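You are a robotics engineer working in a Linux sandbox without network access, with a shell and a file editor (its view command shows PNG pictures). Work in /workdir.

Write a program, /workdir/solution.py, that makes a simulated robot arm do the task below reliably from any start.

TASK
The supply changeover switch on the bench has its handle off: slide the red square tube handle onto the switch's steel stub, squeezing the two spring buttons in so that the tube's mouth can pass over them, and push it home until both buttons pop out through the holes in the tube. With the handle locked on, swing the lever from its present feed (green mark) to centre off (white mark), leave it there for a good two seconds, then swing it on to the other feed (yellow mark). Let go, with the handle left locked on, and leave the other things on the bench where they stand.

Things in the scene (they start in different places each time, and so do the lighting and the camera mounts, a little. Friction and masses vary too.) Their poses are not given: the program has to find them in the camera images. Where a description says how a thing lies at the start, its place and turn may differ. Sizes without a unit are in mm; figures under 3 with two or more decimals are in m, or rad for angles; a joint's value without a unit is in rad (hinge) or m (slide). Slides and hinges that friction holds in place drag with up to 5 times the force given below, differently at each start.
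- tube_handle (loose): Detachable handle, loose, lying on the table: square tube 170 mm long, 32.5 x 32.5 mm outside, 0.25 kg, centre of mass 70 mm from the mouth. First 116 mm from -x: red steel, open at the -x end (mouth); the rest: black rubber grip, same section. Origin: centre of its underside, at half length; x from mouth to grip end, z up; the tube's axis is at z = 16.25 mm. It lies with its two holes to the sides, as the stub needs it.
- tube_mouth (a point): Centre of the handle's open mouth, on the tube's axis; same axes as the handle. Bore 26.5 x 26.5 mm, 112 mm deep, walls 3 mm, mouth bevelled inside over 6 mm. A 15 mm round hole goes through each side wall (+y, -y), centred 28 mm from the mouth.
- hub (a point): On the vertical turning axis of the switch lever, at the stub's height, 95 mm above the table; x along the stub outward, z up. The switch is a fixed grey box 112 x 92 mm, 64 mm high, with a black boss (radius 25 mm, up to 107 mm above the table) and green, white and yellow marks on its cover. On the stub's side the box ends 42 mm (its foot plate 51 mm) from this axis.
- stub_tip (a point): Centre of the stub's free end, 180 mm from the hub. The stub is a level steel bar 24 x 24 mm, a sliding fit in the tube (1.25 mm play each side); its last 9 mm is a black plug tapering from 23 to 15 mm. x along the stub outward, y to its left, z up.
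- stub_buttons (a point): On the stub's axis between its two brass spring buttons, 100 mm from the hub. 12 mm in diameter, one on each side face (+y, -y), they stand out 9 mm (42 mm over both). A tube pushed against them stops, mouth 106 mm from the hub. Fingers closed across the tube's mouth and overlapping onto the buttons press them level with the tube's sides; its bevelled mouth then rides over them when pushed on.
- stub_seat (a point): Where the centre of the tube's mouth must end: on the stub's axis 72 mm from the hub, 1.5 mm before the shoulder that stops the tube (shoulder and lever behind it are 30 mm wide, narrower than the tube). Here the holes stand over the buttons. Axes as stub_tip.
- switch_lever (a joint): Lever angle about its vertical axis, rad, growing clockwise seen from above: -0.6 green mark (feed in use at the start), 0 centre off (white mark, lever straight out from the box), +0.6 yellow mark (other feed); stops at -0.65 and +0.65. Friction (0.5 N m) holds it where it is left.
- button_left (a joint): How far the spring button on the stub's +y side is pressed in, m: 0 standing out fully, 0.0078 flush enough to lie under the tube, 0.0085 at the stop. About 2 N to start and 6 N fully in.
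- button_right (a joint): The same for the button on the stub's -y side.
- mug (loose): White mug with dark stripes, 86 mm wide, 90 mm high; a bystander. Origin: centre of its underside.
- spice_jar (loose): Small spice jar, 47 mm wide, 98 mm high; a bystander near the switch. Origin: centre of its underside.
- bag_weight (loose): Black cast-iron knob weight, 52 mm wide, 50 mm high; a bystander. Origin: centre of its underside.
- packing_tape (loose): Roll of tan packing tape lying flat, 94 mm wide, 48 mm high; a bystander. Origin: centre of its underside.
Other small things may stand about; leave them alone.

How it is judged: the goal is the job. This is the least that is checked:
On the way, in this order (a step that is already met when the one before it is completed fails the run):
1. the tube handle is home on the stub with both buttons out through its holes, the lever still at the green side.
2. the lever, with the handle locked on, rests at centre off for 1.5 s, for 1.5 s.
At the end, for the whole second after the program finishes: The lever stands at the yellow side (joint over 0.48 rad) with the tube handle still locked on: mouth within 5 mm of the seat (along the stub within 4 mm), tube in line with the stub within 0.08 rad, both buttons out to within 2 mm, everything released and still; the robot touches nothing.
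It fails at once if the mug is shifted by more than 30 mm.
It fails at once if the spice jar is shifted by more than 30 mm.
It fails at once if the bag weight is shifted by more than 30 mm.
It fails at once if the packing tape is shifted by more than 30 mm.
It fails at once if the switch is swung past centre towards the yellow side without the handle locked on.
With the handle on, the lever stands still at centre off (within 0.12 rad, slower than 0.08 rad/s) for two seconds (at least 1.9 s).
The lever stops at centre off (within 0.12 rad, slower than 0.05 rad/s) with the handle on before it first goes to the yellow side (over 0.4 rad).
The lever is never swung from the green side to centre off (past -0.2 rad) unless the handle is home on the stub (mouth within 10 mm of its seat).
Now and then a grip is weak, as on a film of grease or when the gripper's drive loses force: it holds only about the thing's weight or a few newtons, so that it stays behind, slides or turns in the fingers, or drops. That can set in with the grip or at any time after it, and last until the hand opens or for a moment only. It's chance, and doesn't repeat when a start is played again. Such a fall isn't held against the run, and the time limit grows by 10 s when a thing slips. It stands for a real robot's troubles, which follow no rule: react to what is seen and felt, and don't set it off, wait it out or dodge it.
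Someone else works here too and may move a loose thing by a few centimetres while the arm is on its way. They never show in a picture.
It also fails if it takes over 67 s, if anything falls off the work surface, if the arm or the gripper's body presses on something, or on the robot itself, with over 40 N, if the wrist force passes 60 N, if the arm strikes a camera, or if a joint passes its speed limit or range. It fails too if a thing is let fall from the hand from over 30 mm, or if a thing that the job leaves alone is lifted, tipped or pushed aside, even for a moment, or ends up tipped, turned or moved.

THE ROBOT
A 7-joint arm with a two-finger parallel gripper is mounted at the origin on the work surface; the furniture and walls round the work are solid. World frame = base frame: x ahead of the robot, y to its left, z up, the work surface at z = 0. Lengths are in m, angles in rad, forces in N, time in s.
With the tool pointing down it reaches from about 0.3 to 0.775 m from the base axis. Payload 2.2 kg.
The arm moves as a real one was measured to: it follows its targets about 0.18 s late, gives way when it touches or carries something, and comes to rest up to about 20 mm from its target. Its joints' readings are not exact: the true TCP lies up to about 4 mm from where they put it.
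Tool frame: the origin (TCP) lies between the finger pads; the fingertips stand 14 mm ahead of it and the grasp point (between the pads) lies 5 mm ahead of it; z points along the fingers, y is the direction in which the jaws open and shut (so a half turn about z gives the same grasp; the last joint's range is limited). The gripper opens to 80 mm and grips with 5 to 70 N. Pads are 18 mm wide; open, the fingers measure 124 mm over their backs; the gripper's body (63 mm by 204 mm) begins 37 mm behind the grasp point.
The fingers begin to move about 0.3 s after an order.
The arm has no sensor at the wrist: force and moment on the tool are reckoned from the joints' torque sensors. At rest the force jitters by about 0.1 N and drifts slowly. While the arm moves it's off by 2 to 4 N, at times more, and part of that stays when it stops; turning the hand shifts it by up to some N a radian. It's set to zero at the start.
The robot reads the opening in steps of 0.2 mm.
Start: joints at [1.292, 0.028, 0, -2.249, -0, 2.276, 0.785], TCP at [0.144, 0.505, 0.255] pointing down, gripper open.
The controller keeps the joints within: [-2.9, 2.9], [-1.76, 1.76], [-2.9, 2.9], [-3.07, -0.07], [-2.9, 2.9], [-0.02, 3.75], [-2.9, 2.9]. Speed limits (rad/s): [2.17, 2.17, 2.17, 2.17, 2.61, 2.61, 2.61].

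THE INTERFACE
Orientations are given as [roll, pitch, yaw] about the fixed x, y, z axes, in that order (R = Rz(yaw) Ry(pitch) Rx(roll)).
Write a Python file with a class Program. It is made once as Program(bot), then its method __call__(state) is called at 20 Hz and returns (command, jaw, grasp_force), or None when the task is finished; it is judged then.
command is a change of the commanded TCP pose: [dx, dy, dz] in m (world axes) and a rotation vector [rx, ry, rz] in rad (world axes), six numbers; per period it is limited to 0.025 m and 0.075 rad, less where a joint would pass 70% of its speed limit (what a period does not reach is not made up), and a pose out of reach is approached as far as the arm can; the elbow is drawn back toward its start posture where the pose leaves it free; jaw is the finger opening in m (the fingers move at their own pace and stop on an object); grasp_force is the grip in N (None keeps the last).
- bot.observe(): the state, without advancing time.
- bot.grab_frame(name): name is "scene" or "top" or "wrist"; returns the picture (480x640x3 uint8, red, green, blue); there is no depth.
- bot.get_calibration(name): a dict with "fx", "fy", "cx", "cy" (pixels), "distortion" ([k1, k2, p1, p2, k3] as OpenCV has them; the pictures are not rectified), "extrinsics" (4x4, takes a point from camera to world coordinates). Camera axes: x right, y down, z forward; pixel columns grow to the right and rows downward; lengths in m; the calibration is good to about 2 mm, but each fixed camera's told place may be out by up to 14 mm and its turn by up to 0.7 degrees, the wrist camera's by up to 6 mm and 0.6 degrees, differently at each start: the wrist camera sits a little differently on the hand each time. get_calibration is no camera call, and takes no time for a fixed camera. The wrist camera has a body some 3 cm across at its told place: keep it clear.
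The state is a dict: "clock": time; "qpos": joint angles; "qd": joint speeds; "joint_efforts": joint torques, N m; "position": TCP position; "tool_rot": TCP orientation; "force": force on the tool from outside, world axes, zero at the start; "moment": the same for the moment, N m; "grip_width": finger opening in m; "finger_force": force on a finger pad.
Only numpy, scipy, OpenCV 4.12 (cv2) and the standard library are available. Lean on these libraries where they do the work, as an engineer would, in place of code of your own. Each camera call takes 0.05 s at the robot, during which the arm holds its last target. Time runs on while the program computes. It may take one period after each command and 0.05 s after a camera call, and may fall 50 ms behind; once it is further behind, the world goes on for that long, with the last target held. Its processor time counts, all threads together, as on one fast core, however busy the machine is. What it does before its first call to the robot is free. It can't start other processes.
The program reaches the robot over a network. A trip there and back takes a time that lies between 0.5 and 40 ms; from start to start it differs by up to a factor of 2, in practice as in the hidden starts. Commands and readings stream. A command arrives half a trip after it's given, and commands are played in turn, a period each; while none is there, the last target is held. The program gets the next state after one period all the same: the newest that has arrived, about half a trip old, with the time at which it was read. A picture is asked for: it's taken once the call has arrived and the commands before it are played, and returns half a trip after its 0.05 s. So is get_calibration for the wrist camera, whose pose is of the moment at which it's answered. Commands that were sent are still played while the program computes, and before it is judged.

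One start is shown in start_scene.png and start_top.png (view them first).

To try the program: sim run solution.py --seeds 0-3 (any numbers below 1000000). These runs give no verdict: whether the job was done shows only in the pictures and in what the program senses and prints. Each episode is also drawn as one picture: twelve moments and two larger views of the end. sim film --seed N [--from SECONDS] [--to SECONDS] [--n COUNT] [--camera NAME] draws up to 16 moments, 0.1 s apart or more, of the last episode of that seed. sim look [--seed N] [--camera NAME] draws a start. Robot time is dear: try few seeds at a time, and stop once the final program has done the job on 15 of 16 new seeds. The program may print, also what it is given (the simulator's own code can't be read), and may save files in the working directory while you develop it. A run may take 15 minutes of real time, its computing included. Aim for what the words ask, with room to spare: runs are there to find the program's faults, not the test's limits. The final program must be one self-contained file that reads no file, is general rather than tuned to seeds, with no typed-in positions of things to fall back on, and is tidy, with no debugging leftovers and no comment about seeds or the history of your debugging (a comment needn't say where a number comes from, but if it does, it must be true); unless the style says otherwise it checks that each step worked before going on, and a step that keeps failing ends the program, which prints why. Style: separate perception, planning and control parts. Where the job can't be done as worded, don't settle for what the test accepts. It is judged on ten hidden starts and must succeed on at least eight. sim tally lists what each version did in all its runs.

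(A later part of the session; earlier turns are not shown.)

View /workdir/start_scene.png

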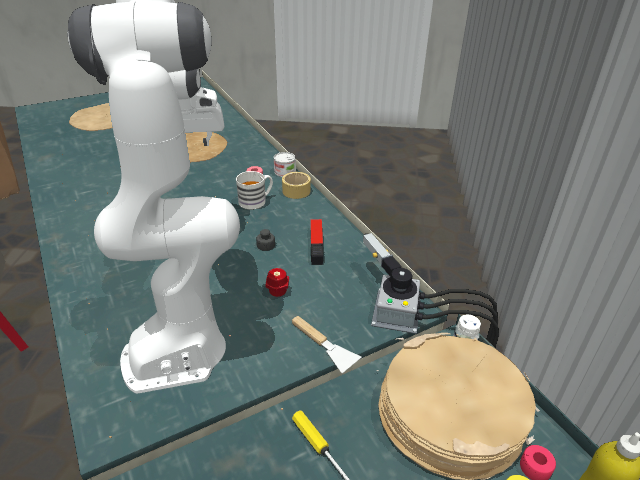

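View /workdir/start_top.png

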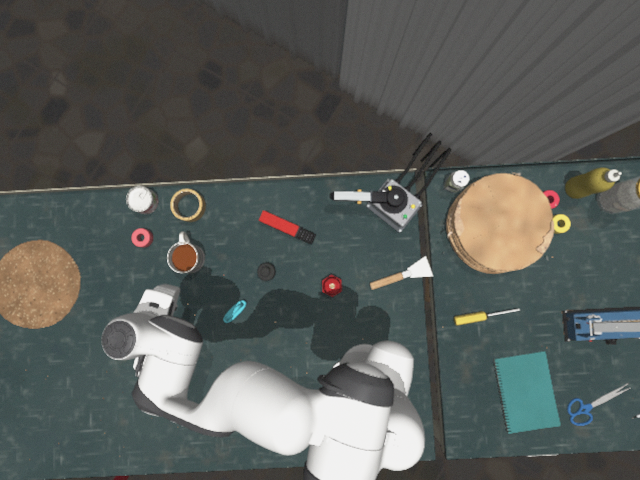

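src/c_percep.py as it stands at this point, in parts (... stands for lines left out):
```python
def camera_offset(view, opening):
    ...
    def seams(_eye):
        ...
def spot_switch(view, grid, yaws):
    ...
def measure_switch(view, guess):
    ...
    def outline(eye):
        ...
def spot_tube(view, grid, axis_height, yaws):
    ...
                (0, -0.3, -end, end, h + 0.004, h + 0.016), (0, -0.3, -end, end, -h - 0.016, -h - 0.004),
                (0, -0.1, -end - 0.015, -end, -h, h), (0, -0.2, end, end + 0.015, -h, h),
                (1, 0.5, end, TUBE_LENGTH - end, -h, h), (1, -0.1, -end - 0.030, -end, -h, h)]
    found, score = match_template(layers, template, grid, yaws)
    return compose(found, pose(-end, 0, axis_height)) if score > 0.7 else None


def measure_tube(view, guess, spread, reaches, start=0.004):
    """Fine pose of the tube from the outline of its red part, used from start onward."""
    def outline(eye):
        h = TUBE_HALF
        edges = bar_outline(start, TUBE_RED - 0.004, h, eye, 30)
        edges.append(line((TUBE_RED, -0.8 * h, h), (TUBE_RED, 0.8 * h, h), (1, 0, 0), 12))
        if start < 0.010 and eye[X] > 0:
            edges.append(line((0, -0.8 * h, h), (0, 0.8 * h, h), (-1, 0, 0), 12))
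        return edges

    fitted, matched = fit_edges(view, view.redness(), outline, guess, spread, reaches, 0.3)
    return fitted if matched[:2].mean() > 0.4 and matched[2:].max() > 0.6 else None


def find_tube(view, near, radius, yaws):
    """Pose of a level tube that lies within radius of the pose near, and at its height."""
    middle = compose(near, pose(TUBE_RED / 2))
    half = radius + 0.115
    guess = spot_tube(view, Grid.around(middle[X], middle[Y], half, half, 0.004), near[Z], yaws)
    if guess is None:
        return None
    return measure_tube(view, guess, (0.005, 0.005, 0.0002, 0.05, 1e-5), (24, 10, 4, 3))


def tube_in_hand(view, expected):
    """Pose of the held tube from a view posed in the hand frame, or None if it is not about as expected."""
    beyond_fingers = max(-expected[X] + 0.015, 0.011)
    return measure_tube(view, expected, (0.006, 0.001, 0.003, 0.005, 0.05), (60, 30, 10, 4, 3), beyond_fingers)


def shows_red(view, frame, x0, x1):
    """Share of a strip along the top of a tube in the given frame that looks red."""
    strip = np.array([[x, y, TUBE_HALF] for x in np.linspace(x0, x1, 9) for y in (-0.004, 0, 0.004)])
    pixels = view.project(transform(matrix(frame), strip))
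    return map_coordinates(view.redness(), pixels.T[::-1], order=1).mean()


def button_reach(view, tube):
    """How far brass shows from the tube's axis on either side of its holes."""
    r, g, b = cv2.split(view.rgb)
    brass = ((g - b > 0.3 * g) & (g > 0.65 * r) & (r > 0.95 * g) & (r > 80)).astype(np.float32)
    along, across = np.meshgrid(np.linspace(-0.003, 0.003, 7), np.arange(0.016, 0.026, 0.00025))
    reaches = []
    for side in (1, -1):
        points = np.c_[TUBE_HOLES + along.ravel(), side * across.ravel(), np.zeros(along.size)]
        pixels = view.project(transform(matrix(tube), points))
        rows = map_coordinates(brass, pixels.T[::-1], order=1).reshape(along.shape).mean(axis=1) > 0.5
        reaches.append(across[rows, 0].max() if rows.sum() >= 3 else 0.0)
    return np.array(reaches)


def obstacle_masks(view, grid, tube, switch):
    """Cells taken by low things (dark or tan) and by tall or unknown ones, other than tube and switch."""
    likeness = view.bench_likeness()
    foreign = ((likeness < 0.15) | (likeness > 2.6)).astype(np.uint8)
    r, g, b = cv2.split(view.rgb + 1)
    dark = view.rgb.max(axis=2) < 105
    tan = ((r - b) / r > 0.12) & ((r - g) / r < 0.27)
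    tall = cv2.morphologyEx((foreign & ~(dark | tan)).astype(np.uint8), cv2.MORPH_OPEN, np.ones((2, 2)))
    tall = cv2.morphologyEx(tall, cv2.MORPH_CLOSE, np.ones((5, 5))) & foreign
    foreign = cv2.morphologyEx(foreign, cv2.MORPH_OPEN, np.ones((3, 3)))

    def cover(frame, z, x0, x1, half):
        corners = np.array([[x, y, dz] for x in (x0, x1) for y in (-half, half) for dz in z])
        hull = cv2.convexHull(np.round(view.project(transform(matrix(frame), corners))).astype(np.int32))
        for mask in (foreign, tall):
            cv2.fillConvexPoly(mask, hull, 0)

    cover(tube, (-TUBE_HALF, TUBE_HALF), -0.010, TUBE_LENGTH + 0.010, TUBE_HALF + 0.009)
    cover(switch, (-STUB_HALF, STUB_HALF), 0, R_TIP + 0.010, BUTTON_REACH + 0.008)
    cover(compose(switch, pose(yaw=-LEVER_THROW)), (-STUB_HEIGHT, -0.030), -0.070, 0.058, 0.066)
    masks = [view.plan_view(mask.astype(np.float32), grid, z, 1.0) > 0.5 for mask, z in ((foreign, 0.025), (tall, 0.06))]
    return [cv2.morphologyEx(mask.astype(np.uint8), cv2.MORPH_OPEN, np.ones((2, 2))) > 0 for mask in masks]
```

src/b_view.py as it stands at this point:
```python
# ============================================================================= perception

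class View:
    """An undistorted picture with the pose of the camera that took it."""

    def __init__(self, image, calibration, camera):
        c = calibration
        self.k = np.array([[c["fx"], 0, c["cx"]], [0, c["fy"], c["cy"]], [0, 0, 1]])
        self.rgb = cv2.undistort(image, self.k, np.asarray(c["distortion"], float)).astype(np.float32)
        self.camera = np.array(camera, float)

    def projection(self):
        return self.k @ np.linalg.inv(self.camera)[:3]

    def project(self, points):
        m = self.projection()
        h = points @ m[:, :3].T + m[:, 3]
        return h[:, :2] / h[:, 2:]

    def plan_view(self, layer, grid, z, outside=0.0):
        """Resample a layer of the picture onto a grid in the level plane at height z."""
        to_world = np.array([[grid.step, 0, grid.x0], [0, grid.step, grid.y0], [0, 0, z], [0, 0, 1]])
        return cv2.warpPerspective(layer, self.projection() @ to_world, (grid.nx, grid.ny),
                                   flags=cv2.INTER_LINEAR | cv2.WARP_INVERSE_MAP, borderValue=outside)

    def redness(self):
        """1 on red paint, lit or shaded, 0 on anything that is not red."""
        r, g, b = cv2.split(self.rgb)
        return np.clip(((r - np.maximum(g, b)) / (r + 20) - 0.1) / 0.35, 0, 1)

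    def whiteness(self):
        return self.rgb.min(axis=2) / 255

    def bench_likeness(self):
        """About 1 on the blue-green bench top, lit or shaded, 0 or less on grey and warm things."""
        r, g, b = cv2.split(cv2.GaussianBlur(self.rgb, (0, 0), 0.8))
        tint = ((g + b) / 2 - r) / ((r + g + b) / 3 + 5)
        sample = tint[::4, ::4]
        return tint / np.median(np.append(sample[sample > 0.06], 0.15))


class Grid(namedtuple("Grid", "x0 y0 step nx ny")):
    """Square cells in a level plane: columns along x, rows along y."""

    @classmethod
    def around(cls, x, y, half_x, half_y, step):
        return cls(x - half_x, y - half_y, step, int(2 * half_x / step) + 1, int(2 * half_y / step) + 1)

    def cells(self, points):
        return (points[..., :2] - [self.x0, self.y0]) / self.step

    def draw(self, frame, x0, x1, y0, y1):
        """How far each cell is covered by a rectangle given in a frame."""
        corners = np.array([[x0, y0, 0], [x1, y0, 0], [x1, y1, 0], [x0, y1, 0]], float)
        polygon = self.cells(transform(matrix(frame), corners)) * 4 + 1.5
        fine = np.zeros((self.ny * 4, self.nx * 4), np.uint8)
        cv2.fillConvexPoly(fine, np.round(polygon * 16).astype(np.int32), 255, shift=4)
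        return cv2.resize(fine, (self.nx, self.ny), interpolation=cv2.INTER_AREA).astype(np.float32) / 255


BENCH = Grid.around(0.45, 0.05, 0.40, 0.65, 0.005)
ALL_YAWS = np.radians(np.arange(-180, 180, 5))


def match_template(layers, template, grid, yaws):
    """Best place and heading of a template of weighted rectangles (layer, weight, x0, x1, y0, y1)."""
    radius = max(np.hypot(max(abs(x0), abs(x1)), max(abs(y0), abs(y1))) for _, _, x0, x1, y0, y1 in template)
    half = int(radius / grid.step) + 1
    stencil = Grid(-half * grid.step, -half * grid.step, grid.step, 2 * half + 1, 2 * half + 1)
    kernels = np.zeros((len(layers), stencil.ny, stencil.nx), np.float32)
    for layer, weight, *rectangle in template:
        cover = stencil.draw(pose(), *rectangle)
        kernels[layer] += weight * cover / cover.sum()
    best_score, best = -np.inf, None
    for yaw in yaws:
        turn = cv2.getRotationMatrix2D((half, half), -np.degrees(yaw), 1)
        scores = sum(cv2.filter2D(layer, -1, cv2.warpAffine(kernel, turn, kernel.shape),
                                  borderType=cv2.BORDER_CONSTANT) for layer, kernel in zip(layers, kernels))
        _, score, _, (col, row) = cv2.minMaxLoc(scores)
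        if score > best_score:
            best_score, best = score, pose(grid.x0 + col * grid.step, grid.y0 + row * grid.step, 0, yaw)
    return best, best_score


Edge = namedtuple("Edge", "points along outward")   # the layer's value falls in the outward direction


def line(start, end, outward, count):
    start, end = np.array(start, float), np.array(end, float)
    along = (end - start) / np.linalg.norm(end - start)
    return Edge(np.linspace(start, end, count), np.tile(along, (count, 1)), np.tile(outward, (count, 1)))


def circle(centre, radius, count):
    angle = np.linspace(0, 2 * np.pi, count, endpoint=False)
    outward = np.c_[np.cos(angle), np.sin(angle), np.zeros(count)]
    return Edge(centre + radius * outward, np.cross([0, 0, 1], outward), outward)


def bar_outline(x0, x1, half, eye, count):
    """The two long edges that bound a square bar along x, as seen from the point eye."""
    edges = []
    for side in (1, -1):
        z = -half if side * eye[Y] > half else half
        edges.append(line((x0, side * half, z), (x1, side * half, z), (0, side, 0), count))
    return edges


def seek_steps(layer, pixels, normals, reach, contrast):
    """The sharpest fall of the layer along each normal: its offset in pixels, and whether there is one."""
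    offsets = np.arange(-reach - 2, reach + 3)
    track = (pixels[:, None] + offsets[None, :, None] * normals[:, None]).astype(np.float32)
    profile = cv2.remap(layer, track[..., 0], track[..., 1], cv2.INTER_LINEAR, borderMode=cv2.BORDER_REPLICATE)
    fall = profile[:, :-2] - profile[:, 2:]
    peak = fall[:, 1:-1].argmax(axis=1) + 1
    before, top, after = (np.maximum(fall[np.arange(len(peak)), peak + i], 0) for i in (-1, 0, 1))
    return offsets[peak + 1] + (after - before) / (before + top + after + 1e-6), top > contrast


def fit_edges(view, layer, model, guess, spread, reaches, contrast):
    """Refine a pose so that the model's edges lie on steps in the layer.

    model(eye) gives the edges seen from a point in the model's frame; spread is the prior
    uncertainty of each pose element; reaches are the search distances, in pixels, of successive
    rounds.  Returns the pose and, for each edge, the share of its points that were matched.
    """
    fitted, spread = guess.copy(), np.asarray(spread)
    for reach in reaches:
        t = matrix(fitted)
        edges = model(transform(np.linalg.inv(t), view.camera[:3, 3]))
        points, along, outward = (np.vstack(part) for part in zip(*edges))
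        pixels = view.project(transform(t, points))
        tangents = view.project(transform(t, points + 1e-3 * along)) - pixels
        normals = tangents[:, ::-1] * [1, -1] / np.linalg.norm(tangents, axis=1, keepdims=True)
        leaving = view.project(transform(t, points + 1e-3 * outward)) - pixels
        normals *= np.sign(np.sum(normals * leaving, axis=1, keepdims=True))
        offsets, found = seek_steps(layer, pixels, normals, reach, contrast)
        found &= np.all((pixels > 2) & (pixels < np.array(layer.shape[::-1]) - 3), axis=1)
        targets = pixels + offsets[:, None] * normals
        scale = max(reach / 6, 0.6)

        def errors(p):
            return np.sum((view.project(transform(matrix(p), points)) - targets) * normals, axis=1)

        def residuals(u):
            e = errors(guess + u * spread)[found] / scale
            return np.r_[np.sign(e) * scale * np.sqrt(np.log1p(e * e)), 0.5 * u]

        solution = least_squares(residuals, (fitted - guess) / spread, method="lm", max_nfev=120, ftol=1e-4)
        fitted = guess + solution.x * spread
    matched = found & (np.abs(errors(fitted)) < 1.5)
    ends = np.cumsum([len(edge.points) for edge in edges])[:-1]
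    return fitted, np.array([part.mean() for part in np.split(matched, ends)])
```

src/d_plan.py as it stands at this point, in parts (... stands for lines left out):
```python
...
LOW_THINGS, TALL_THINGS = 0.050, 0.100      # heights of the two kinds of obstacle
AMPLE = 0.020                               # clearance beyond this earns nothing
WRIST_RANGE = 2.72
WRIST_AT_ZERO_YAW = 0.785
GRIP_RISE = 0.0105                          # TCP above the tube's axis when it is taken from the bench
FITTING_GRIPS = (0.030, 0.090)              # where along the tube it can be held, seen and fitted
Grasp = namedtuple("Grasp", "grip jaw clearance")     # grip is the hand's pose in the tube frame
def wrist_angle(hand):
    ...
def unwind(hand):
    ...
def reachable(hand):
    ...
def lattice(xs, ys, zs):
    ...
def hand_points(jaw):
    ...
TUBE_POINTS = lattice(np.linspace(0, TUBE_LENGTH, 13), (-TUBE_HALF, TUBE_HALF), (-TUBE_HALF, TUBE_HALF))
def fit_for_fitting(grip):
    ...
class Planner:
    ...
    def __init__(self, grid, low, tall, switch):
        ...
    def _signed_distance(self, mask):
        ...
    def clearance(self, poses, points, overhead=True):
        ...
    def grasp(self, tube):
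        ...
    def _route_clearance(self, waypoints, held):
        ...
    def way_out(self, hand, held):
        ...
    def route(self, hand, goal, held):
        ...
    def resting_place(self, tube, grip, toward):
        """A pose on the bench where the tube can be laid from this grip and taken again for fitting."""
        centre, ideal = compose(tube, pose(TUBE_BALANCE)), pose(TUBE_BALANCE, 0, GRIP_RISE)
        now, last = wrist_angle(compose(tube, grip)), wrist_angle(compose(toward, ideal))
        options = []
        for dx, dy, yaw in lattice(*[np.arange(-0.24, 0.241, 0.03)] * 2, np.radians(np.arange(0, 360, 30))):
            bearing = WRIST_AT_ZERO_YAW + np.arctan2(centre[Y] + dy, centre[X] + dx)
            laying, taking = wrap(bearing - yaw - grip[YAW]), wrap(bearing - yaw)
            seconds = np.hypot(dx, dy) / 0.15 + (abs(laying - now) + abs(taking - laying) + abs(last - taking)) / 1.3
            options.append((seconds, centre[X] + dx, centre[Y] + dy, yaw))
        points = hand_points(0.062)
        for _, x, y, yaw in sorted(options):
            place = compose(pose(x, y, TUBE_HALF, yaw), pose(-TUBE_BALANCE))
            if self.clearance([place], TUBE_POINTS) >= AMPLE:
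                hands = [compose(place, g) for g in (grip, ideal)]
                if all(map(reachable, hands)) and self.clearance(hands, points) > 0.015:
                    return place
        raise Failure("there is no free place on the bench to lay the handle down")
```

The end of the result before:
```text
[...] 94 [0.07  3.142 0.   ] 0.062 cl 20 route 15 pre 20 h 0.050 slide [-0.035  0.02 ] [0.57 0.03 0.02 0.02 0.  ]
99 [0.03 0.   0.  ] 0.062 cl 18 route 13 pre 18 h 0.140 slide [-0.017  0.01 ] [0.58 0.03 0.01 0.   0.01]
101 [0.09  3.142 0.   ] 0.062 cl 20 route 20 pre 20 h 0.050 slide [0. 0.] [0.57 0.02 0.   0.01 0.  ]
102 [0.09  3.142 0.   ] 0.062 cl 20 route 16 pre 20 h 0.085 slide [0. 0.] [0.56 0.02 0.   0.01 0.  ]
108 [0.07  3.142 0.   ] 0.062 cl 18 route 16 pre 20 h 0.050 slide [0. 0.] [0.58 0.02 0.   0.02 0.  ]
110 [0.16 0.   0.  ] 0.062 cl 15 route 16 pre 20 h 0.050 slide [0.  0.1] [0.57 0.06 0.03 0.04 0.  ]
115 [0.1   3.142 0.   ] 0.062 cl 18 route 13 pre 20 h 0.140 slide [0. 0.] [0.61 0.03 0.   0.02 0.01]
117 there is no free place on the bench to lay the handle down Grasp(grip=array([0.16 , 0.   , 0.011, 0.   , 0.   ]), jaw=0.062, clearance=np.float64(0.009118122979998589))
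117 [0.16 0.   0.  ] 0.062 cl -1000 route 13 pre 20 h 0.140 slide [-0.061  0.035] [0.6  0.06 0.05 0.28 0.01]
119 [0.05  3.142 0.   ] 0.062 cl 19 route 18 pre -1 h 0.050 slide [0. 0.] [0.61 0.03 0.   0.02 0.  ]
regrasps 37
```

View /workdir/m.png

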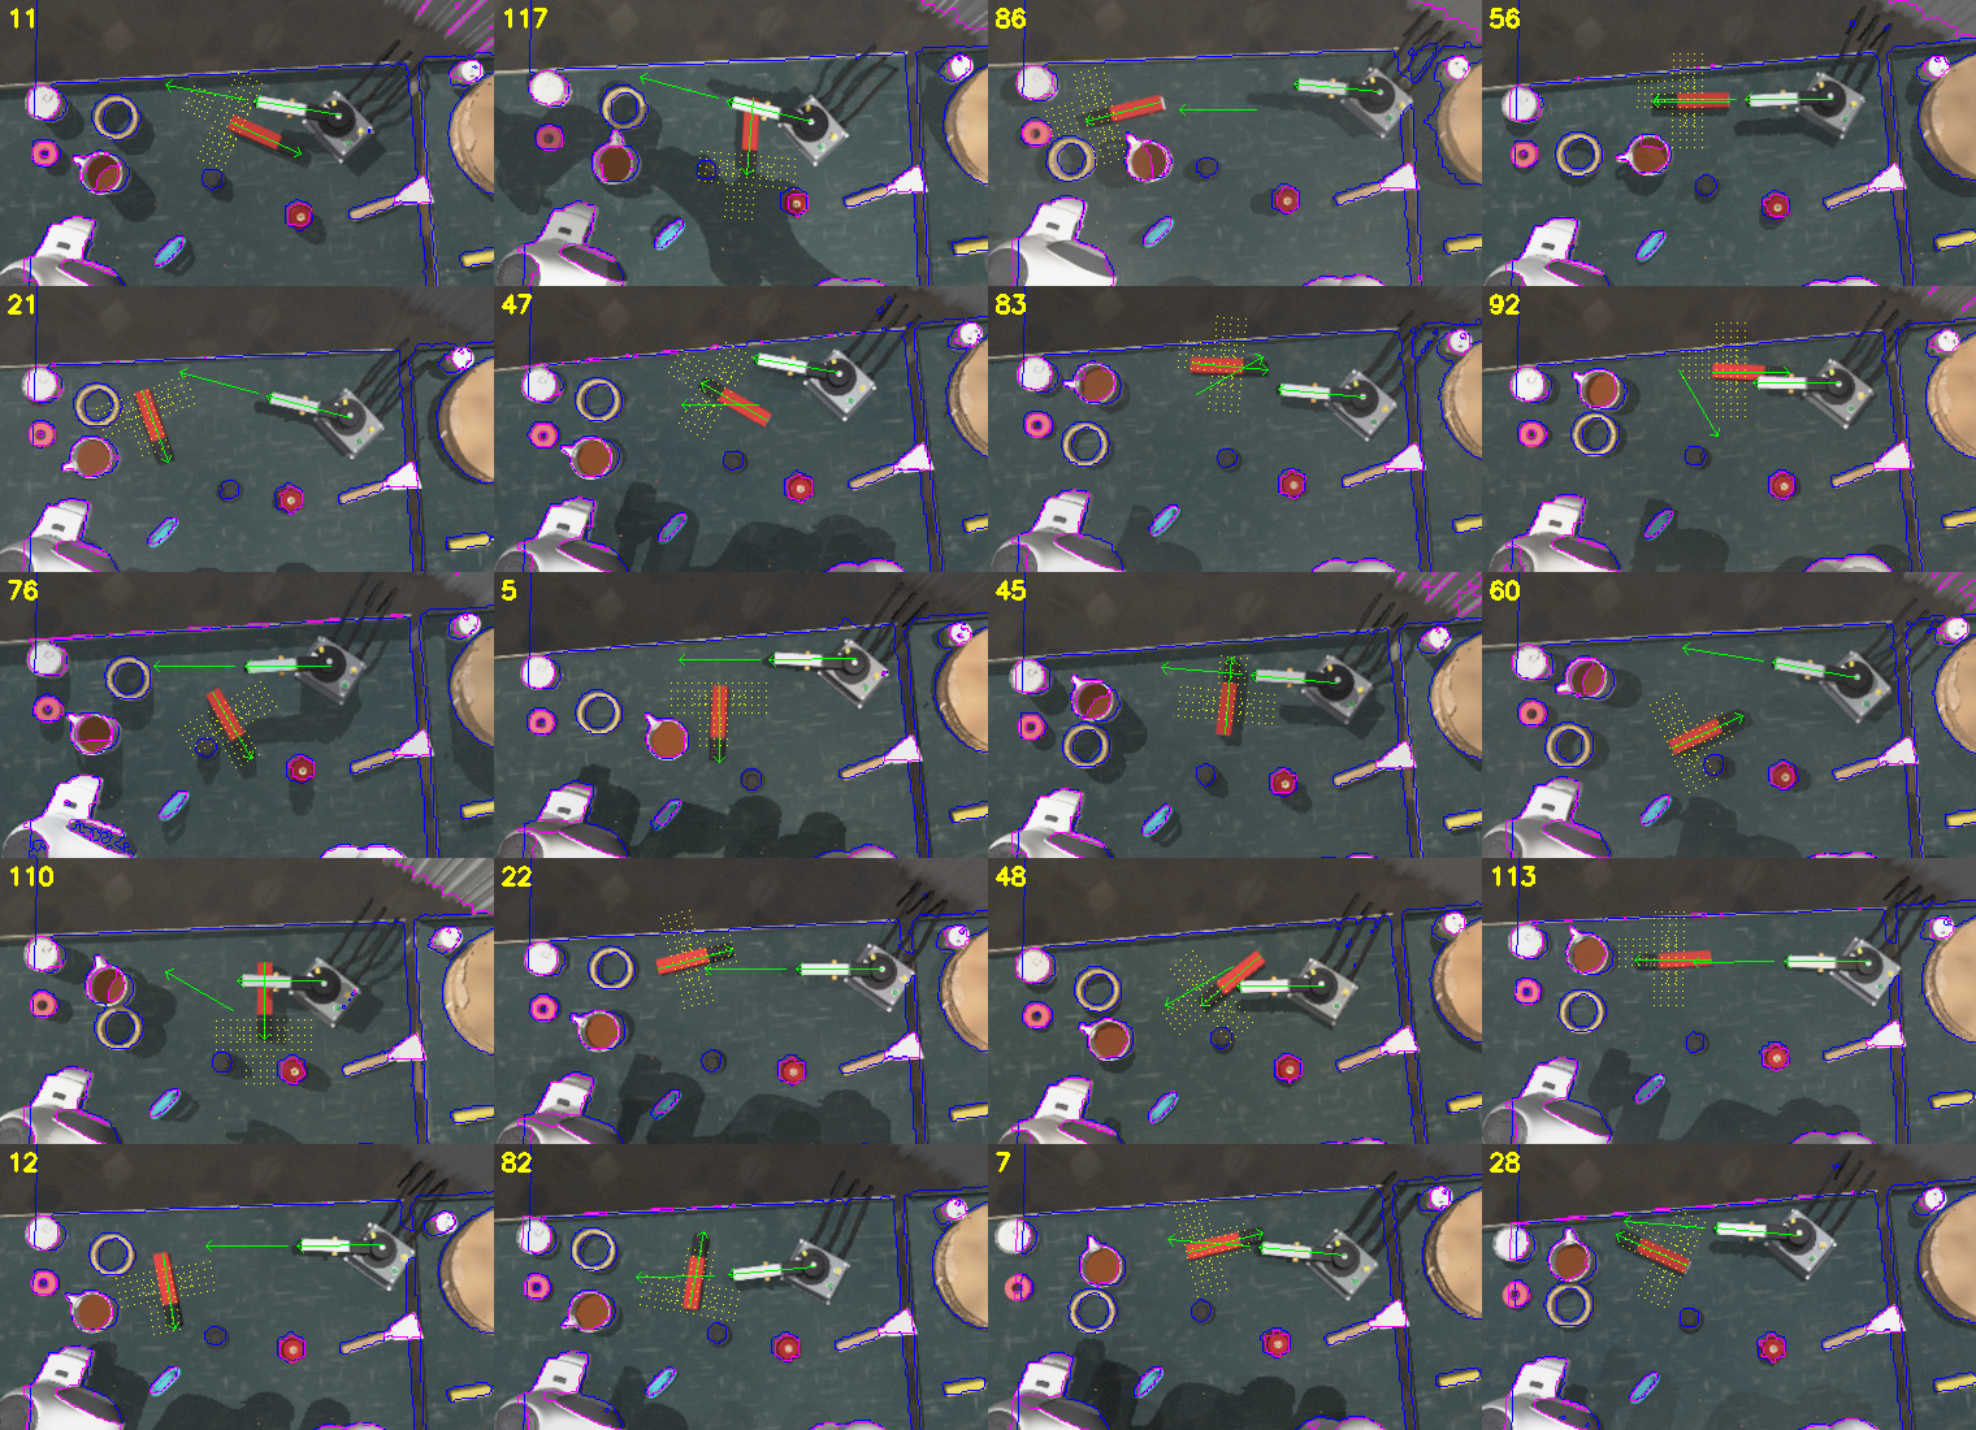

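```bash
cd /workdir; python3 - <<'E'
import re
def sub(f,a,b):
    s=open(f).read(); assert a in s,a; open(f,'w').write(s.replace(a,b))
f='src/c_percep.py'
sub(f,"""    tan = ((r - b) / r > 0.12) & ((r - g) / r < 0.27)
    tall = cv2.morphologyEx((foreign & ~(dark | tan)).astype(np.uint8), cv2.MORPH_OPEN, np.ones((2, 2)))
    tall = cv2.morphologyEx(tall, cv2.MORPH_CLOSE, np.ones((5, 5))) & foreign
""","""    low = (dark | ((r - b) / r > 0.12)) & ((r - g) / r < 0.27)
    tall = cv2.morphologyEx((foreign & ~low).astype(np.uint8), cv2.MORPH_OPEN, np.ones((2, 2)))
    tall = cv2.morphologyEx(tall, cv2.MORPH_CLOSE, np.ones((3, 3)))
    cores = cv2.morphologyEx(tall, cv2.MORPH_OPEN, np.ones((5, 5)))     # slivers along bright edges have none
    tall &= cv2.dilate(cores, np.ones((25, 25)))
""")
s=open(f).read()
a=s.index('def measure_tube'); b=s.index('def find_tube')
s=s[:a]+'''def measure_tube(view, guess, spread, reaches):
    """Fine pose of the tube from the outline of its red part, or None if that is not near the guess."""
    def outline(eye):
        h = TUBE_HALF
        ends = [line((x, -0.8 * h, h), (x, 0.8 * h, h), (way, 0, 0), 12) for x, way in ((0, -1), (TUBE_RED, 1))]
        return bar_outline(0.003, TUBE_RED - 0.003, h, eye, 45) + ends

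    fitted, matched = fit_edges(view, view.redness(), outline, guess, spread, reaches, 0.3)
    return fitted if matched[:2].mean() > 0.45 and matched[:2].min() > 0.15 and matched[2:].max() > 0.55 else None


'''+s[b:]
a=s.index('def tube_in_hand'); b=s.index('def button_reach')
s=s[:a]+'''def tube_in_hand(view, expected):
    """Pose of the held tube from a view posed in the hand frame, or None if it has turned far or is gone."""
    for slid in (0.0, 0.02, -0.02, 0.04, -0.04, 0.06):
        found = measure_tube(view, compose(expected, pose(slid)), (0.010, 0.001, 0.003, 0.005, 0.05),
                             (60, 30, 10, 4, 3))
        if found is not None:
            return found
    return None


def hole_on_top(view, tube):
    """Whether the tube has rolled over, so that a hole shows in its upper wall."""
    rim = circle(np.array([TUBE_HOLES, 0, TUBE_HALF]), 0.0075, 24)
    inner, outer = (map_coordinates(view.rgb[..., 0], view.project(transform(
        matrix(tube), rim.points + shift * rim.outward)).T[::-1], order=1) for shift in (-0.002, 0.002))
    return np.mean(inner < 0.8 * outer) > 0.7


'''+s[b:]
open(f,'w').write(s)
f='src/b_view.py'
sub(f,"""        found &= np.all((pixels > 2) & (pixels < np.array(layer.shape[::-1]) - 3), axis=1)
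""","""        in_view = np.all((pixels > 2) & (pixels < np.array(layer.shape[::-1]) - 3), axis=1)
        found &= in_view
""")
sub(f,"""    return fitted, np.array([part.mean() for part in np.split(matched, ends)])""",
"""    return fitted, np.array([hits.sum() / max(seen.sum(), 4)
                             for hits, seen in zip(np.split(matched, ends), np.split(in_view, ends))])""")
sub(f,"the share of its points that were matched","the share of its points in view that were matched")
f='src/d_plan.py'
s=open(f).read()
a=s.index("        points = hand_points(0.062)\n")
s=s[:a]+'''        points = hand_points(0.062)
        best, best_merit = None, -np.inf
        for seconds, x, y, yaw in sorted(options):
            cost = 0.002 * seconds
            if 0.016 - cost <= best_merit:
                break
            place = compose(pose(x, y, TUBE_HALF, yaw), pose(-TUBE_BALANCE))
            if self.clearance([place], TUBE_POINTS) > 0.015:
                hands = [compose(place, g) for g in (grip, ideal)]
                clearance = self.clearance(hands, points) if all(map(reachable, hands)) else 0.0
                if clearance > 0.004 and min(clearance, 0.016) - cost > best_merit:
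                    best, best_merit = place, min(clearance, 0.016) - cost
        if best is None:
            raise Failure("there is no free place on the bench to lay the handle down")
        return best


'''
s=s.replace("np.arange(-0.24, 0.241, 0.03)","np.arange(-0.30, 0.301, 0.025)")
open(f,'w').write(s)
E
cat > src/e_ctrl.py <<'E'
# ================================================================================ control

PERIOD = 0.05
LAG_WINDOW = np.linspace(0.11, 0.37, 6)     # the arm is where its targets were, on average, this long ago
TRIM_GAIN = 2.2                             # per second
GRIP_FORCE = 60.0


class Slipped(Exception):
    """The tube is no longer where it was between the fingers."""


class Arm:
    """Steers the hand along a reference pose.  Its motions are generators that yield once a period.

    Friction and load leave the arm short of its target, so in free space an integrator (the trim)
    shifts the target until the hand is on the reference.  In contact the trim is frozen and the
    arm acts as a spring.
    """

    def __init__(self, state):
        self.hand = pose(yaw=state["tool_rot"][2])
        self.sense(state)
        self.reference = self.hand.copy()
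        self.jaw = JAW_OPEN
        self.trimming = True
        self.carrying = False
        self._trim = np.zeros(6)
        self._target = self.frame.copy()
        self._history = deque([np.r_[self.clock, self.reference]], maxlen=20)

    def sense(self, state):
        self.clock = state["clock"]
        self.frame = np.eye(4)
        self.frame[:3, :3] = Rotation.from_euler("xyz", state["tool_rot"]).as_matrix() @ HAND_TO_TOOL
        self.frame[:3, 3] = state["position"]
        hand = pose_of(self.frame)
        hand[YAW] = self.hand[YAW] + wrap(hand[YAW] - self.hand[YAW])
        self.hand = hand
        self.force = np.array(state["force"])
        self.width = state["grip_width"]

    def command(self):
        """The change of target for this period."""
        times, *tracks = np.array(self._history).T
        recent = np.array([np.interp(self.clock - LAG_WINDOW, times, track) for track in tracks]).T
        self._history.append(np.r_[self.clock - 1e-3, self._history[-1][1:]])
        self._history.append(np.r_[self.clock, self.reference])
        if self.trimming:
            due = matrix(recent.mean(axis=0))
            velocity = self._difference(matrix(recent[0]), matrix(recent[-1])) / np.ptp(LAG_WINDOW)
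            error = self._difference(due, self.frame)
            for part, slow, most in ((slice(0, 3), 0.02, 0.015), (slice(3, 6), 0.1, 0.05)):
                # Along the motion, the error is mostly uncertainty about the lag.
                v, e = velocity[part], error[part]
                e = e - v * (e @ v) / (v @ v + slow ** 2)
                self._trim[part] += TRIM_GAIN * PERIOD * np.clip(e, -most, most)
        step = self._difference(self._shifted(matrix(self.reference), self._trim), self._target)
        for part, most in ((slice(0, 3), 0.0245), (slice(3, 6), 0.074)):
            step[part] *= most / max(np.linalg.norm(step[part]), most)
        self._target = self._shifted(self._target, step)
        return step

    @staticmethod
    def _difference(a, b):
        return np.r_[a[:3, 3] - b[:3, 3], Rotation.from_matrix(a[:3, :3] @ b[:3, :3].T).as_rotvec()]

    @staticmethod
    def _shifted(t, change):
        result = t.copy()
        result[:3, :3] = Rotation.from_rotvec(change[3:]).as_matrix() @ t[:3, :3]
        result[:3, 3] += change[:3]
        return result

    def tick(self):
        yield
        if self.carrying and self.width < 2 * TUBE_HALF - 0.006:
            self.carrying = False
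            raise Slipped("the handle dropped out of the fingers")

    def wait(self, seconds):
        end = self.clock + seconds
        while self.clock < end:
            yield from self.tick()

    def move(self, goal, speed=0.32, within=0.006, max_force=np.inf):
        """Go straight to goal and wait until the hand is within reach of it (None: do not wait).

        Returns False if the force on the hand changed by more than max_force on the way.
        """
        start, goal, rest_force = self.reference.copy(), unwind(goal), self.force
        change = goal - start
        cruise = max(np.linalg.norm(change[:3]) / speed, np.linalg.norm(change[YAW:]) / 1.3,
                     abs(wrist_angle(goal) - wrist_angle(start)) / 1.55)
        ramp = np.clip(cruise, 0.1, 0.15 + 0.6 * speed)
        profile = np.convolve(np.ones(int(cruise / PERIOD) + 1), np.ones(int(ramp / PERIOD) + 1))
        for share in np.cumsum(profile) / profile.sum():
            self.reference = start + share * change
            yield from self.tick()
            if np.linalg.norm(self.force - rest_force) > max_force:
                self.let_up()
                return False
        deadline = self.clock + 1.6
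        while within is not None and self.clock < deadline and self._miss() > within:
            yield from self.tick()
            if np.linalg.norm(self.force - rest_force) > max_force:
                self.let_up()
                return False
        return True

    def _miss(self):
        """Distance from the reference, a turn counting as at the end of an 8 cm lever."""
        error = self._difference(matrix(self.reference), self.frame)
        return max(np.linalg.norm(error[:3]), 0.08 * np.linalg.norm(error[3:]))

    def come_to_rest(self):
        for _ in range(20):
            before, since = self.frame, self.clock
            yield from self.tick()
            motion = self._difference(self.frame, before) / max(self.clock - since, 1e-3)
            if self.clock > since and np.linalg.norm(motion[:3]) < 0.012 and np.linalg.norm(motion[3:]) < 0.05:
                return

    def let_up(self):
        """Take the spring load off whatever the hand is pushing."""
        self.reference = self.hand.copy()

    def press(self, direction, force, reach, speed=0.03):
        """Push along a direction until it takes the given force, or the reference has gone reach."""
        rest_force, start = self.force, self.reference.copy()
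        for travel in np.arange(speed * PERIOD, reach, speed * PERIOD):
            self.reference = start + pose(*(travel * direction))
            yield from self.tick()
            if (rest_force - self.force) @ direction > force:
                return

    def close(self):
        """Close the jaws; returns whether they came to rest across the tube."""
        self.jaw, self.trimming = 0.0, False
        yield from self.wait(0.45)
        for _ in range(20):
            before = self.width
            yield from self.wait(0.08)
            if abs(self.width - before) < 0.0005:
                break
        return self.holds_tube()

    def holds_tube(self):
        return abs(self.width - 2 * TUBE_HALF) < 0.002

    def open(self, jaw):
        self.jaw, self.carrying = jaw, False
        deadline = self.clock + 1.5
        while self.clock < deadline and self.width < min(jaw - 0.002, 0.050):
            yield from self.tick()
        self.trimming = True


E
cat > src/f_task.py <<'E'
# =================================================================================== task

HOVER = 0.165                   # TCP height at which the empty hand clears everything
LAST_LOOK = 0.068               # TCP height of the last look before a grasp from the bench
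R_APPROACH = R_TIP + 0.018      # where the mouth waits before it goes onto the stub
R_SWING = 0.165                 # where the lever is held to turn it
DWELL = 2.6
ATTEMPTS = 4


class Cameras:
    """Takes pictures and poses them in the frame of the joint readings."""

    def __init__(self, bot, arm):
        self.bot, self.arm = bot, arm
        self.lens = bot.get_calibration("wrist")
        arm.sense(bot.observe())
        self.mount = np.linalg.solve(arm.frame, self.lens["extrinsics"])

    def calibrate(self):
        """Correct the wrist camera's mount on the open fingers; returns whether they were made out."""
        offset = camera_offset(self.in_hand(), min(self.arm.width, JAW_OPEN))
        if offset is not None:
            self.mount[:3, 3] += offset
        return offset is not None

    def _grab(self, name):
        image = self.bot.grab_frame(name)
        self.arm.sense(self.bot.observe())
        return image

    def top(self):
        calibration = self.bot.get_calibration("top")
        return View(self._grab("top"), calibration, calibration["extrinsics"])

    def in_hand(self):
        return View(self._grab("wrist"), self.lens, self.mount)

    def wrist(self):
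        yield from self.arm.come_to_rest()
        before = self.arm.frame
        image = self._grab("wrist")
        return View(image, self.lens, (before + self.arm.frame) / 2 @ self.mount)

    def over(self, frame, along, height):
        """Hand pose at a height that puts the wrist camera straight above a point on a frame's x axis."""
        return at_height(compose(frame, pose(along - self.mount[X, 3], -self.mount[Y, 3])), height)


class Program:
    def __init__(self, bot):
        self.arm = Arm(bot.observe())
        self.cameras = Cameras(bot, self.arm)
        self.home = self.arm.hand.copy()
        self.planner = None
        self.switch = None          # pose of the lever as last seen
        self.green_yaw = None
        self.bench_z = 0.0          # height of the bench by the joint readings
        self.top_shift = np.zeros(3)
        self.tube = None            # pose of the tube as last seen
        self.held = None            # its pose in the hand
        self.steps = self.run()

    def __call__(self, state):
        self.arm.sense(state)
        try:
            next(self.steps)
        except StopIteration:
            return None
        except Failure as failure:
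            self.report(f"giving up: {failure}")
            return None
        return self.arm.command(), self.arm.jaw, GRIP_FORCE

    def report(self, text):
        print(f"{self.arm.clock:5.1f} s  {text}")

    def run(self):
        yield from self.survey()
        yield from self.put_on_stub()
        yield from self.lock()
        yield from self.throw()
        self.report("done: lever at the yellow mark, handle locked on")

    # ---- finding things

    def survey(self):
        arm, cameras = self.arm, self.cameras
        top = cameras.top()
        rough = spot_switch(top, BENCH, ALL_YAWS)
        tube = spot_tube(top, BENCH, TUBE_HALF, ALL_YAWS)
        if rough is None or tube is None:
            raise Failure("the top camera does not show both the switch and the handle")
        rough = self.spot_switch_near(top, rough, 0.012)
        guess, calibrated = rough, cameras.calibrate()
        for _ in range(ATTEMPTS):
            yield from arm.move(cameras.over(guess, 0.160, 0.235), within=0.012)
            view = yield from cameras.wrist()
            calibrated = calibrated or cameras.calibrate()
            guess = self.spot_switch_near(view, guess, 0.045)
            yield from arm.move(cameras.over(guess, 0.160, 0.185), within=0.005)
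            self.switch = measure_switch((yield from cameras.wrist()), guess)
            if calibrated and self.switch is not None:
                break
        else:
            raise Failure("the wrist camera cannot make out the stub or the fingers")
        self.green_yaw = self.switch[YAW]
        self.bench_z = self.switch[Z] - STUB_HEIGHT

        # The stub, seen by both cameras, shows how far the top camera is out.
        middle = pose(0.110)
        self.top_shift[:2] = (compose(self.switch, middle) - compose(rough, middle))[:2]
        top.camera[:3, 3] += self.top_shift
        self.tube = self.on_bench(tube + pose(*self.top_shift))
        grid = Grid.around(0.45, 0.05, 0.40, 0.65, 0.004)
        self.planner = Planner(grid, *obstacle_masks(top, grid, self.tube, self.switch), self.switch)

    @staticmethod
    def spot_switch_near(view, guess, radius):
        middle = compose(guess, pose(0.110))
        grid = Grid.around(middle[X], middle[Y], radius + 0.15, radius + 0.15, 0.002)
        found = spot_switch(view, grid, guess[YAW] + np.radians(np.arange(-4.5, 4.6, 1.5)))
        if found is None:
            raise Failure("the switch is not where it was first seen")
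        return found

    def on_bench(self, tube):
        return pose(tube[X], tube[Y], self.bench_z + TUBE_HALF, tube[YAW])

    def rise(self, height=HOVER):
        if self.arm.reference[Z] < height - 0.005:
            yield from self.arm.move(at_height(self.arm.reference, height), within=0.025)

    def find_from_above(self):
        """Take the arm out of the top camera's way and find the tube with it."""
        yield from self.arm.move(self.home, within=0.02)
        top = self.cameras.top()
        top.camera[:3, 3] += self.top_shift
        tube = spot_tube(top, BENCH, TUBE_HALF, ALL_YAWS)
        if tube is None:
            raise Failure("the handle is nowhere to be seen on the bench")
        return self.on_bench(tube)

    # ---- from the bench onto the stub

    def put_on_stub(self):
        for _ in range(ATTEMPTS + 2):
            try:
                grip = yield from self.pick()
                if not fit_for_fitting(grip):
                    self.report("laying the handle down to take a better hold of it")
                    yield from self.lay_down(grip)
                elif (yield from self.insert()):
                    return
                else:
                    self.report("the handle did not go onto the stub; taking it afresh")
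                    yield from self.lay_down(inverse(self.held))
            except Slipped as slip:
                self.report(str(slip))
                self.tube = self.on_bench(compose(self.arm.hand, self.held))
                self.arm.let_up()
                yield from self.arm.open(0.062)
        raise Failure("the handle could not be brought onto the stub")

    def reach_for_tube(self):
        """Bring the open fingers round the tube, looking again on the way in case it is moved."""
        arm = self.arm
        for _ in range(2 * ATTEMPTS):
            yield from self.rise()
            grasp = self.planner.grasp(self.tube)
            yield from arm.move(at_height(compose(self.tube, grasp.grip), HOVER), within=0.012)
            view = yield from self.cameras.wrist()
            seen = find_tube(view, self.tube, 0.09, ALL_YAWS)
            if seen is None:
                self.tube = yield from self.find_from_above()
                continue
            if hole_on_top(view, seen):
                raise Failure("the handle has rolled over and lies with its holes up and down")
            self.tube = self.on_bench(seen)
            grasp = self.planner.grasp(self.tube)
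            hand, arm.jaw = unwind(compose(self.tube, grasp.grip)), grasp.jaw
            if np.abs((hand - arm.reference)[[X, Y, YAW, PITCH]] / [0.01, 0.01, 0.1, 0.1]).max() > 1:
                yield from arm.move(at_height(hand, HOVER), within=0.010)
            yield from arm.move(at_height(hand, LAST_LOOK), speed=0.25, within=0.004, max_force=20)
            seen = measure_tube((yield from self.cameras.wrist()), self.tube,
                                (0.005, 0.005, 0.0002, 0.05, 1e-5), (30, 12, 4, 3))
            if seen is None or np.linalg.norm((compose(seen, grasp.grip) - hand)[:2]) > 0.006:
                self.report("the handle has been moved")
                continue
            self.tube = self.on_bench(seen)
            if (yield from arm.move(compose(self.tube, grasp.grip), speed=0.12, within=0.002, max_force=12)):
                return grasp
            self.report("the hand met something on its way down")
        raise Failure("the fingers could not be brought round the handle")

    def pick(self):
        """Take the tube and lift it just clear of the bench; returns the grip."""
        arm = self.arm
        for _ in range(ATTEMPTS):
            grasp = yield from self.reach_for_tube()
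            if (yield from arm.close()):
                down, self.held = arm.reference.copy(), inverse(grasp.grip)
                arm.trimming = arm.carrying = True
                yield from arm.move(down + pose(z=0.016), speed=0.1, within=0.006)
                if self.check_hold():
                    return grasp.grip
                self.report("the handle did not come up with the hand")
                yield from arm.move(down, speed=0.1, within=0.004, max_force=15)
            else:
                self.report("the fingers did not close on the handle")
            yield from arm.open(grasp.jaw)
        raise Failure("the handle could not be picked up")

    def check_hold(self, drift=0.006, turn=0.08):
        """Measure the tube in the hand; returns whether it sits about as it did."""
        grip = inverse(self.held)
        if abs(grip[YAW]) < 1 and grip[X] > TUBE_RED - 0.015:       # the camera sees only the black end
            return self.arm.holds_tube()
        seen = tube_in_hand(self.cameras.in_hand(), self.held)
        if seen is None:
            return False
        self.held, now = seen, inverse(seen)
        return abs(now[Z] - grip[Z]) < drift and abs(now[PITCH] - grip[PITCH]) < turn and self.arm.holds_tube()

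    def carry(self, goal):
        """Take the tube to just above goal, if that is on the bench, or else to goal itself."""
        arm = self.arm
        hand = compose(at_height(goal, max(goal[Z], TUBE_HALF + 0.014)), inverse(self.held))
        out = self.planner.way_out(arm.reference, self.held)
        for waypoint in [out] + self.planner.route(out, hand, self.held):
            if np.abs(unwind(waypoint) - arm.reference).max() > 0.001:
                yield from arm.move(waypoint, within=0.008)

    def lay_down(self, grip):
        arm = self.arm
        place = self.planner.resting_place(compose(arm.reference, self.held), grip, self.switch)
        self.tube = self.on_bench(place)
        yield from self.carry(self.tube)
        yield from arm.move(compose(self.tube, inverse(self.held)), speed=0.06, within=0.002, max_force=12)
        arm.trimming = False
        yield from arm.open(0.062)

    def mouth_radius(self, tube):
        return relative(self.switch, tube)[X]

    def hand_for_mouth(self, radius, aside=0.0, up=0.0):
        return compose(compose(self.switch, pose(radius, aside, up)), inverse(self.held))

    def insert(self):
        """Slide the held tube onto the stub as far as the buttons and let go; returns whether it went on."""
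        arm = self.arm
        yield from self.carry(compose(self.switch, pose(R_APPROACH)))
        for aside, up in ((0, 0), (0, 0.003), (0, -0.003)):
            if not (self.check_hold(0.008, 0.15) and fit_for_fitting(inverse(self.held))):
                return False
            yield from arm.move(self.hand_for_mouth(R_APPROACH - 0.008, aside, up), speed=0.05, within=0.0015)
            free = yield from arm.move(self.hand_for_mouth(R_STEEL_END - 0.012, aside, up), speed=0.05,
                                       within=None, max_force=14)
            arm.trimming = False
            if free:
                free = yield from arm.move(self.hand_for_mouth(R_BLOCKED + 0.004), speed=0.08, within=None,
                                           max_force=20)
            if free:
                yield from self.push_inward(7, 0.022)
            self.check_hold()
            self.tube = compose(arm.hand, self.held)
            if self.mouth_radius(self.tube) < R_STEEL_END - 0.020:
                yield from arm.open(JAW_OPEN)
                return True
            self.report("the mouth caught on the end of the stub")
            yield from arm.move(self.hand_for_mouth(R_APPROACH), speed=0.08, within=None)
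            arm.trimming = True
            yield from arm.wait(0.4)
        return False

    def push_inward(self, force, reach):
        yield from self.arm.press(-matrix(self.switch)[:3, X], force, reach)
        yield from self.arm.wait(0.15)
        self.arm.let_up()

    # ---- on the stub

    def inspect(self):
        """Look at the tube on the stub from above; returns whether it is locked on."""
        arm = self.arm
        for height in (0.150, 0.175, 0.210):
            above = self.cameras.over(self.switch, max(self.mouth_radius(self.tube), 0.090) + 0.085, height)
            yield from arm.move(above, speed=0.2, within=0.006)
            view = yield from self.cameras.wrist()
            yaws = self.switch[YAW] + np.radians(np.arange(-12, 13, 3))
            guess = find_tube(view, at_height(self.tube, self.switch[Z]), 0.06, yaws)
            if guess is None:
                continue
            self.tube = guess
            middle = compose(guess, pose(0.04)) - self.switch
            self.switch[YAW] += wrap(np.arctan2(middle[Y], middle[X]) - self.switch[YAW])
            radius, buttons = self.mouth_radius(self.tube), button_reach(view, self.tube)
            self.report(f"mouth {radius * 1e3:.1f} mm from the hub, lever at {self.lever_angle():+.2f} rad, "
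                        f"brass out to {buttons[0] * 1e3:.1f} and {buttons[1] * 1e3:.1f} mm")
            return abs(radius - R_SEAT) < 0.004 and buttons.min() > BUTTON_REACH - 0.0015
        raise Failure("the handle cannot be seen on the stub")

    def lever_angle(self):
        return self.green_yaw - self.switch[YAW] - LEVER_THROW

    def take_on_stub(self, radius):
        """Close the fingers across the stub's axis at a radius; returns whether they hold the tube."""
        hand = compose(self.switch, pose(radius, 0, GRASP_POINT))
        if (yield from self.arm.move(hand, speed=0.15, within=0.0015, max_force=15)):
            return (yield from self.arm.close())
        return False

    def lock(self):
        arm = self.arm
        for _ in range(ATTEMPTS + 2):
            if (yield from self.inspect()):
                return
            radius = self.mouth_radius(self.tube)
            if radius > R_BLOCKED + 0.003:
                if (yield from self.take_on_stub(radius + 0.040)):
                    yield from arm.move(compose(arm.reference, pose(R_BLOCKED - radius)), speed=0.06, within=None,
                                        max_force=20)
                    yield from self.push_inward(8, 0.022)
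                    self.tube = compose(self.switch, pose(R_BLOCKED))
            else:
                # The pads lie half on the tube and half on the buttons, and press those in.
                if (yield from self.take_on_stub(max(radius - 0.0015, R_SEAT + 0.004))):
                    yield from self.push_home(radius)
                    self.tube = compose(self.switch, pose(R_SEAT))
            yield from arm.open(JAW_OPEN)
        raise Failure("the buttons did not come out through the holes")

    def push_home(self, radius):
        """Push the held tube from a radius to the shoulder, then tug it, which lets the buttons find the holes."""
        arm = self.arm
        outward, start = matrix(self.switch)[:3, X], arm.hand[:3]

        def seated():
            return (start - arm.hand[:3]) @ outward > radius - R_SEAT

        yield from arm.press(-outward, 32, radius - R_SHOULDER + 0.06, speed=0.04, until=seated)
        yield from arm.wait(0.25)
        arm.let_up()
        yield from arm.wait(0.3)

    def swing(self, angle):
        """Turn the held lever to an angle; returns whether the fingers kept their hold."""
        arm = self.arm
        grip = relative(self.switch, arm.reference)
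        offset = self.switch[YAW] - self.hand_bearing()
        goal = self.green_yaw - LEVER_THROW - angle
        led, deadline = self.switch.copy(), arm.clock + 6.0
        speed = 0.0
        while arm.clock < deadline:
            self.switch[YAW] += wrap(self.hand_bearing() + offset - self.switch[YAW])
            remaining = goal - self.switch[YAW]
            if not arm.holds_tube() or abs(remaining) < 0.02 or abs(led[YAW] - self.switch[YAW]) > 0.4:
                break
            # The reference leads the lever by as much as its friction calls for.
            speed = np.clip(np.clip(1.8 * remaining, -0.55, 0.55), speed - 0.08, speed + 0.08)
            led[YAW] += speed * PERIOD
            arm.reference = unwind(compose(led, grip))
            yield from arm.tick()
        self.switch[YAW] += wrap(self.hand_bearing() + offset - self.switch[YAW])
        arm.reference = unwind(compose(self.switch, grip))
        yield from arm.wait(0.35)
        self.switch[YAW] += wrap(self.hand_bearing() + offset - self.switch[YAW])
        self.tube = compose(self.switch, pose(R_SEAT))
        return arm.holds_tube() and abs(self.lever_angle() - angle) < 0.06

    def hand_bearing(self):
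        away = self.arm.hand - self.switch
        return np.arctan2(away[Y], away[X])

    def dwell(self):
        """Keep the lever where it is; returns whether it stayed still."""
        bearing = self.hand_bearing()
        yield from self.arm.wait(DWELL)
        return self.arm.holds_tube() and abs(wrap(self.hand_bearing() - bearing)) < 0.02

    def throw(self):
        arm = self.arm
        rested = False
        for _ in range(ATTEMPTS):
            if (yield from self.take_on_stub(R_SWING)):
                if not rested:
                    rested = (yield from self.swing(0.0)) and (yield from self.dwell())
                    if rested:
                        self.report(f"rested at centre off ({self.lever_angle():+.2f} rad)")
                if rested:
                    yield from self.swing(LEVER_THROW - 0.01)
            yield from arm.open(JAW_OPEN)
            if not (yield from self.inspect()):
                raise Failure("the handle is no longer locked on")
            if rested and self.lever_angle() > LEVER_THROW - 0.06:
                return
        raise Failure("the lever could not be turned to its mark")
E
python3 - <<'E'
def sub(f,a,b):
    s=open(f).read(); assert a in s,a; open(f,'w').write(s.replace(a,b))
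f='/workdir/src/e_ctrl.py'
sub(f,'speed=0.03):\n        """Push along a direction until it takes the given force, or the reference has gone reach."""','speed=0.03, until=lambda: False):\n        """Push along a direction until it takes the given force, the reference has gone reach, or until()."""')
sub(f,"@ direction > force:","@ direction > force or until():")
sub(f,"maxlen=20","maxlen=30")
E
cat > dev_tail.py <<'E'

import pickle, os, traceback
_P=Program
class _Bot:
    def __init__(s,b): s.b=b; s.fr=[]
    def observe(s): return s.b.observe()
    def get_calibration(s,n): return s.b.get_calibration(n)
    def grab_frame(s,n):
        im=s.b.grab_frame(n); s.fr.append((n,im,s.b.observe())); return im
class Program(_P):
    def __init__(s,bot):
        s.b=_Bot(bot); s.log=[]; s.msgs=[]; super().__init__(s.b)
    def report(s,t): s.msgs.append((s.arm.clock,t)); super().report(t)
    def where(s):
        g=s.steps; n=[]
        while g is not None and hasattr(g,'gi_code'): n.append(g.gi_code.co_name); g=g.gi_yieldfrom
        return '/'.join(n[1:-1])
    def __call__(s,st):
        try: r=super().__call__(st)
        except Exception: traceback.print_exc(); print(traceback.format_exc()); r=None
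        a=s.arm
        s.log.append(dict(st=st,ref=a.reference.copy(),hand=a.hand.copy(),trim=a._trim.copy(),where=s.where(),switch=None if s.switch is None else s.switch.copy(),held=s.held,tube=s.tube))
        if r is None or (st['clock']>66 and not hasattr(s,'dumped')):
            s.dumped=1
            key='%.0f'%(s.cameras.lens['fx']*1e3)
            print('key',key,'mount',(s.cameras.mount[:3,3]*1e3).round(1),'bench_z %.1f'%(s.bench_z*1e3),'shift',(s.top_shift*1e3).round(0))
            pickle.dump(dict(log=s.log,fr=s.b.fr,lens=s.cameras.lens,mount=s.cameras.mount,msgs=s.msgs),open(f'/workdir/d/r{key}.pkl','wb'))
        return r
E
cat > build.sh <<'E'
cd /workdir; cat src/*.py > solution.py; cp solution.py lib.py; cat solution.py dev_tail.py > dev.py
E
sh build.sh; python3 a7.py | awk '{print}' | grep -E "no |MISS|cl (-?[0-9]) |route (-?[0-9]) |pre (-?[0-9]) |regr"; sim run dev.py --seeds 0
```

```text
11 [0.01  3.142 0.35 ] 0.062 cl 2 route 2 pre 19 h 0.106 slide [0. 0.] [0.55 0.04 0.   0.18 0.  ]
21 [0.04 0.   0.  ] 0.062 cl 7 route 7 pre 20 h 0.105 slide [0. 0.] [0.58 0.06 0.   0.   0.  ]
83 [0.08  3.142 0.   ] 0.048 cl 8 route 16 pre 19 h 0.050 slide [0. 0.] [0.59 0.04 0.   0.03 0.  ]
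86 [0.13 0.   0.  ] 0.062 cl 2 route 2 pre 19 h 0.085 slide [0. 0.] [0.59 0.05 0.   0.06 0.  ]
117 [0.15 0.   0.  ] 0.062 cl 4 route 7 pre 20 h 0.050 slide [0.05  0.087] [0.6  0.06 0.04 0.52 0.  ]
regrasps 37
seed 0: ran (51.7 s, 1.14 s of it while the program computed)
  peaks (forces smoothed over 0.04 s; joint_speed as a share of its limit): {'wrist_N': 35.08, 'joint_speed': 0.47}
  printed:
     22.4 s  mouth 106.8 mm from the hub, lever at -0.60 rad, brass out to 0.0 and 0.0 mm
     30.2 s  mouth 107.8 mm from the hub, lever at -0.60 rad, brass out to 0.0 and 0.0 mm
     37.7 s  mouth 72.6 mm from the hub, lever at -0.59 rad, brass out to 22.5 and 20.3 mm
     45.5 s  rested at centre off (-0.01 rad)
     50.3 s  mouth 74.1 mm from the hub, lever at +0.58 rad, brass out to 20.3 and 22.0 mm
     50.3 s  done: lever at the yellow mark, handle locked on
    key 347101 mount [ 83.6 -13.2  75.2] bench_z -2.1 shift [-4. -3.  0.]
seed 0 drawn, picture: /workdir/pics/film_3_0.png
1 run
```

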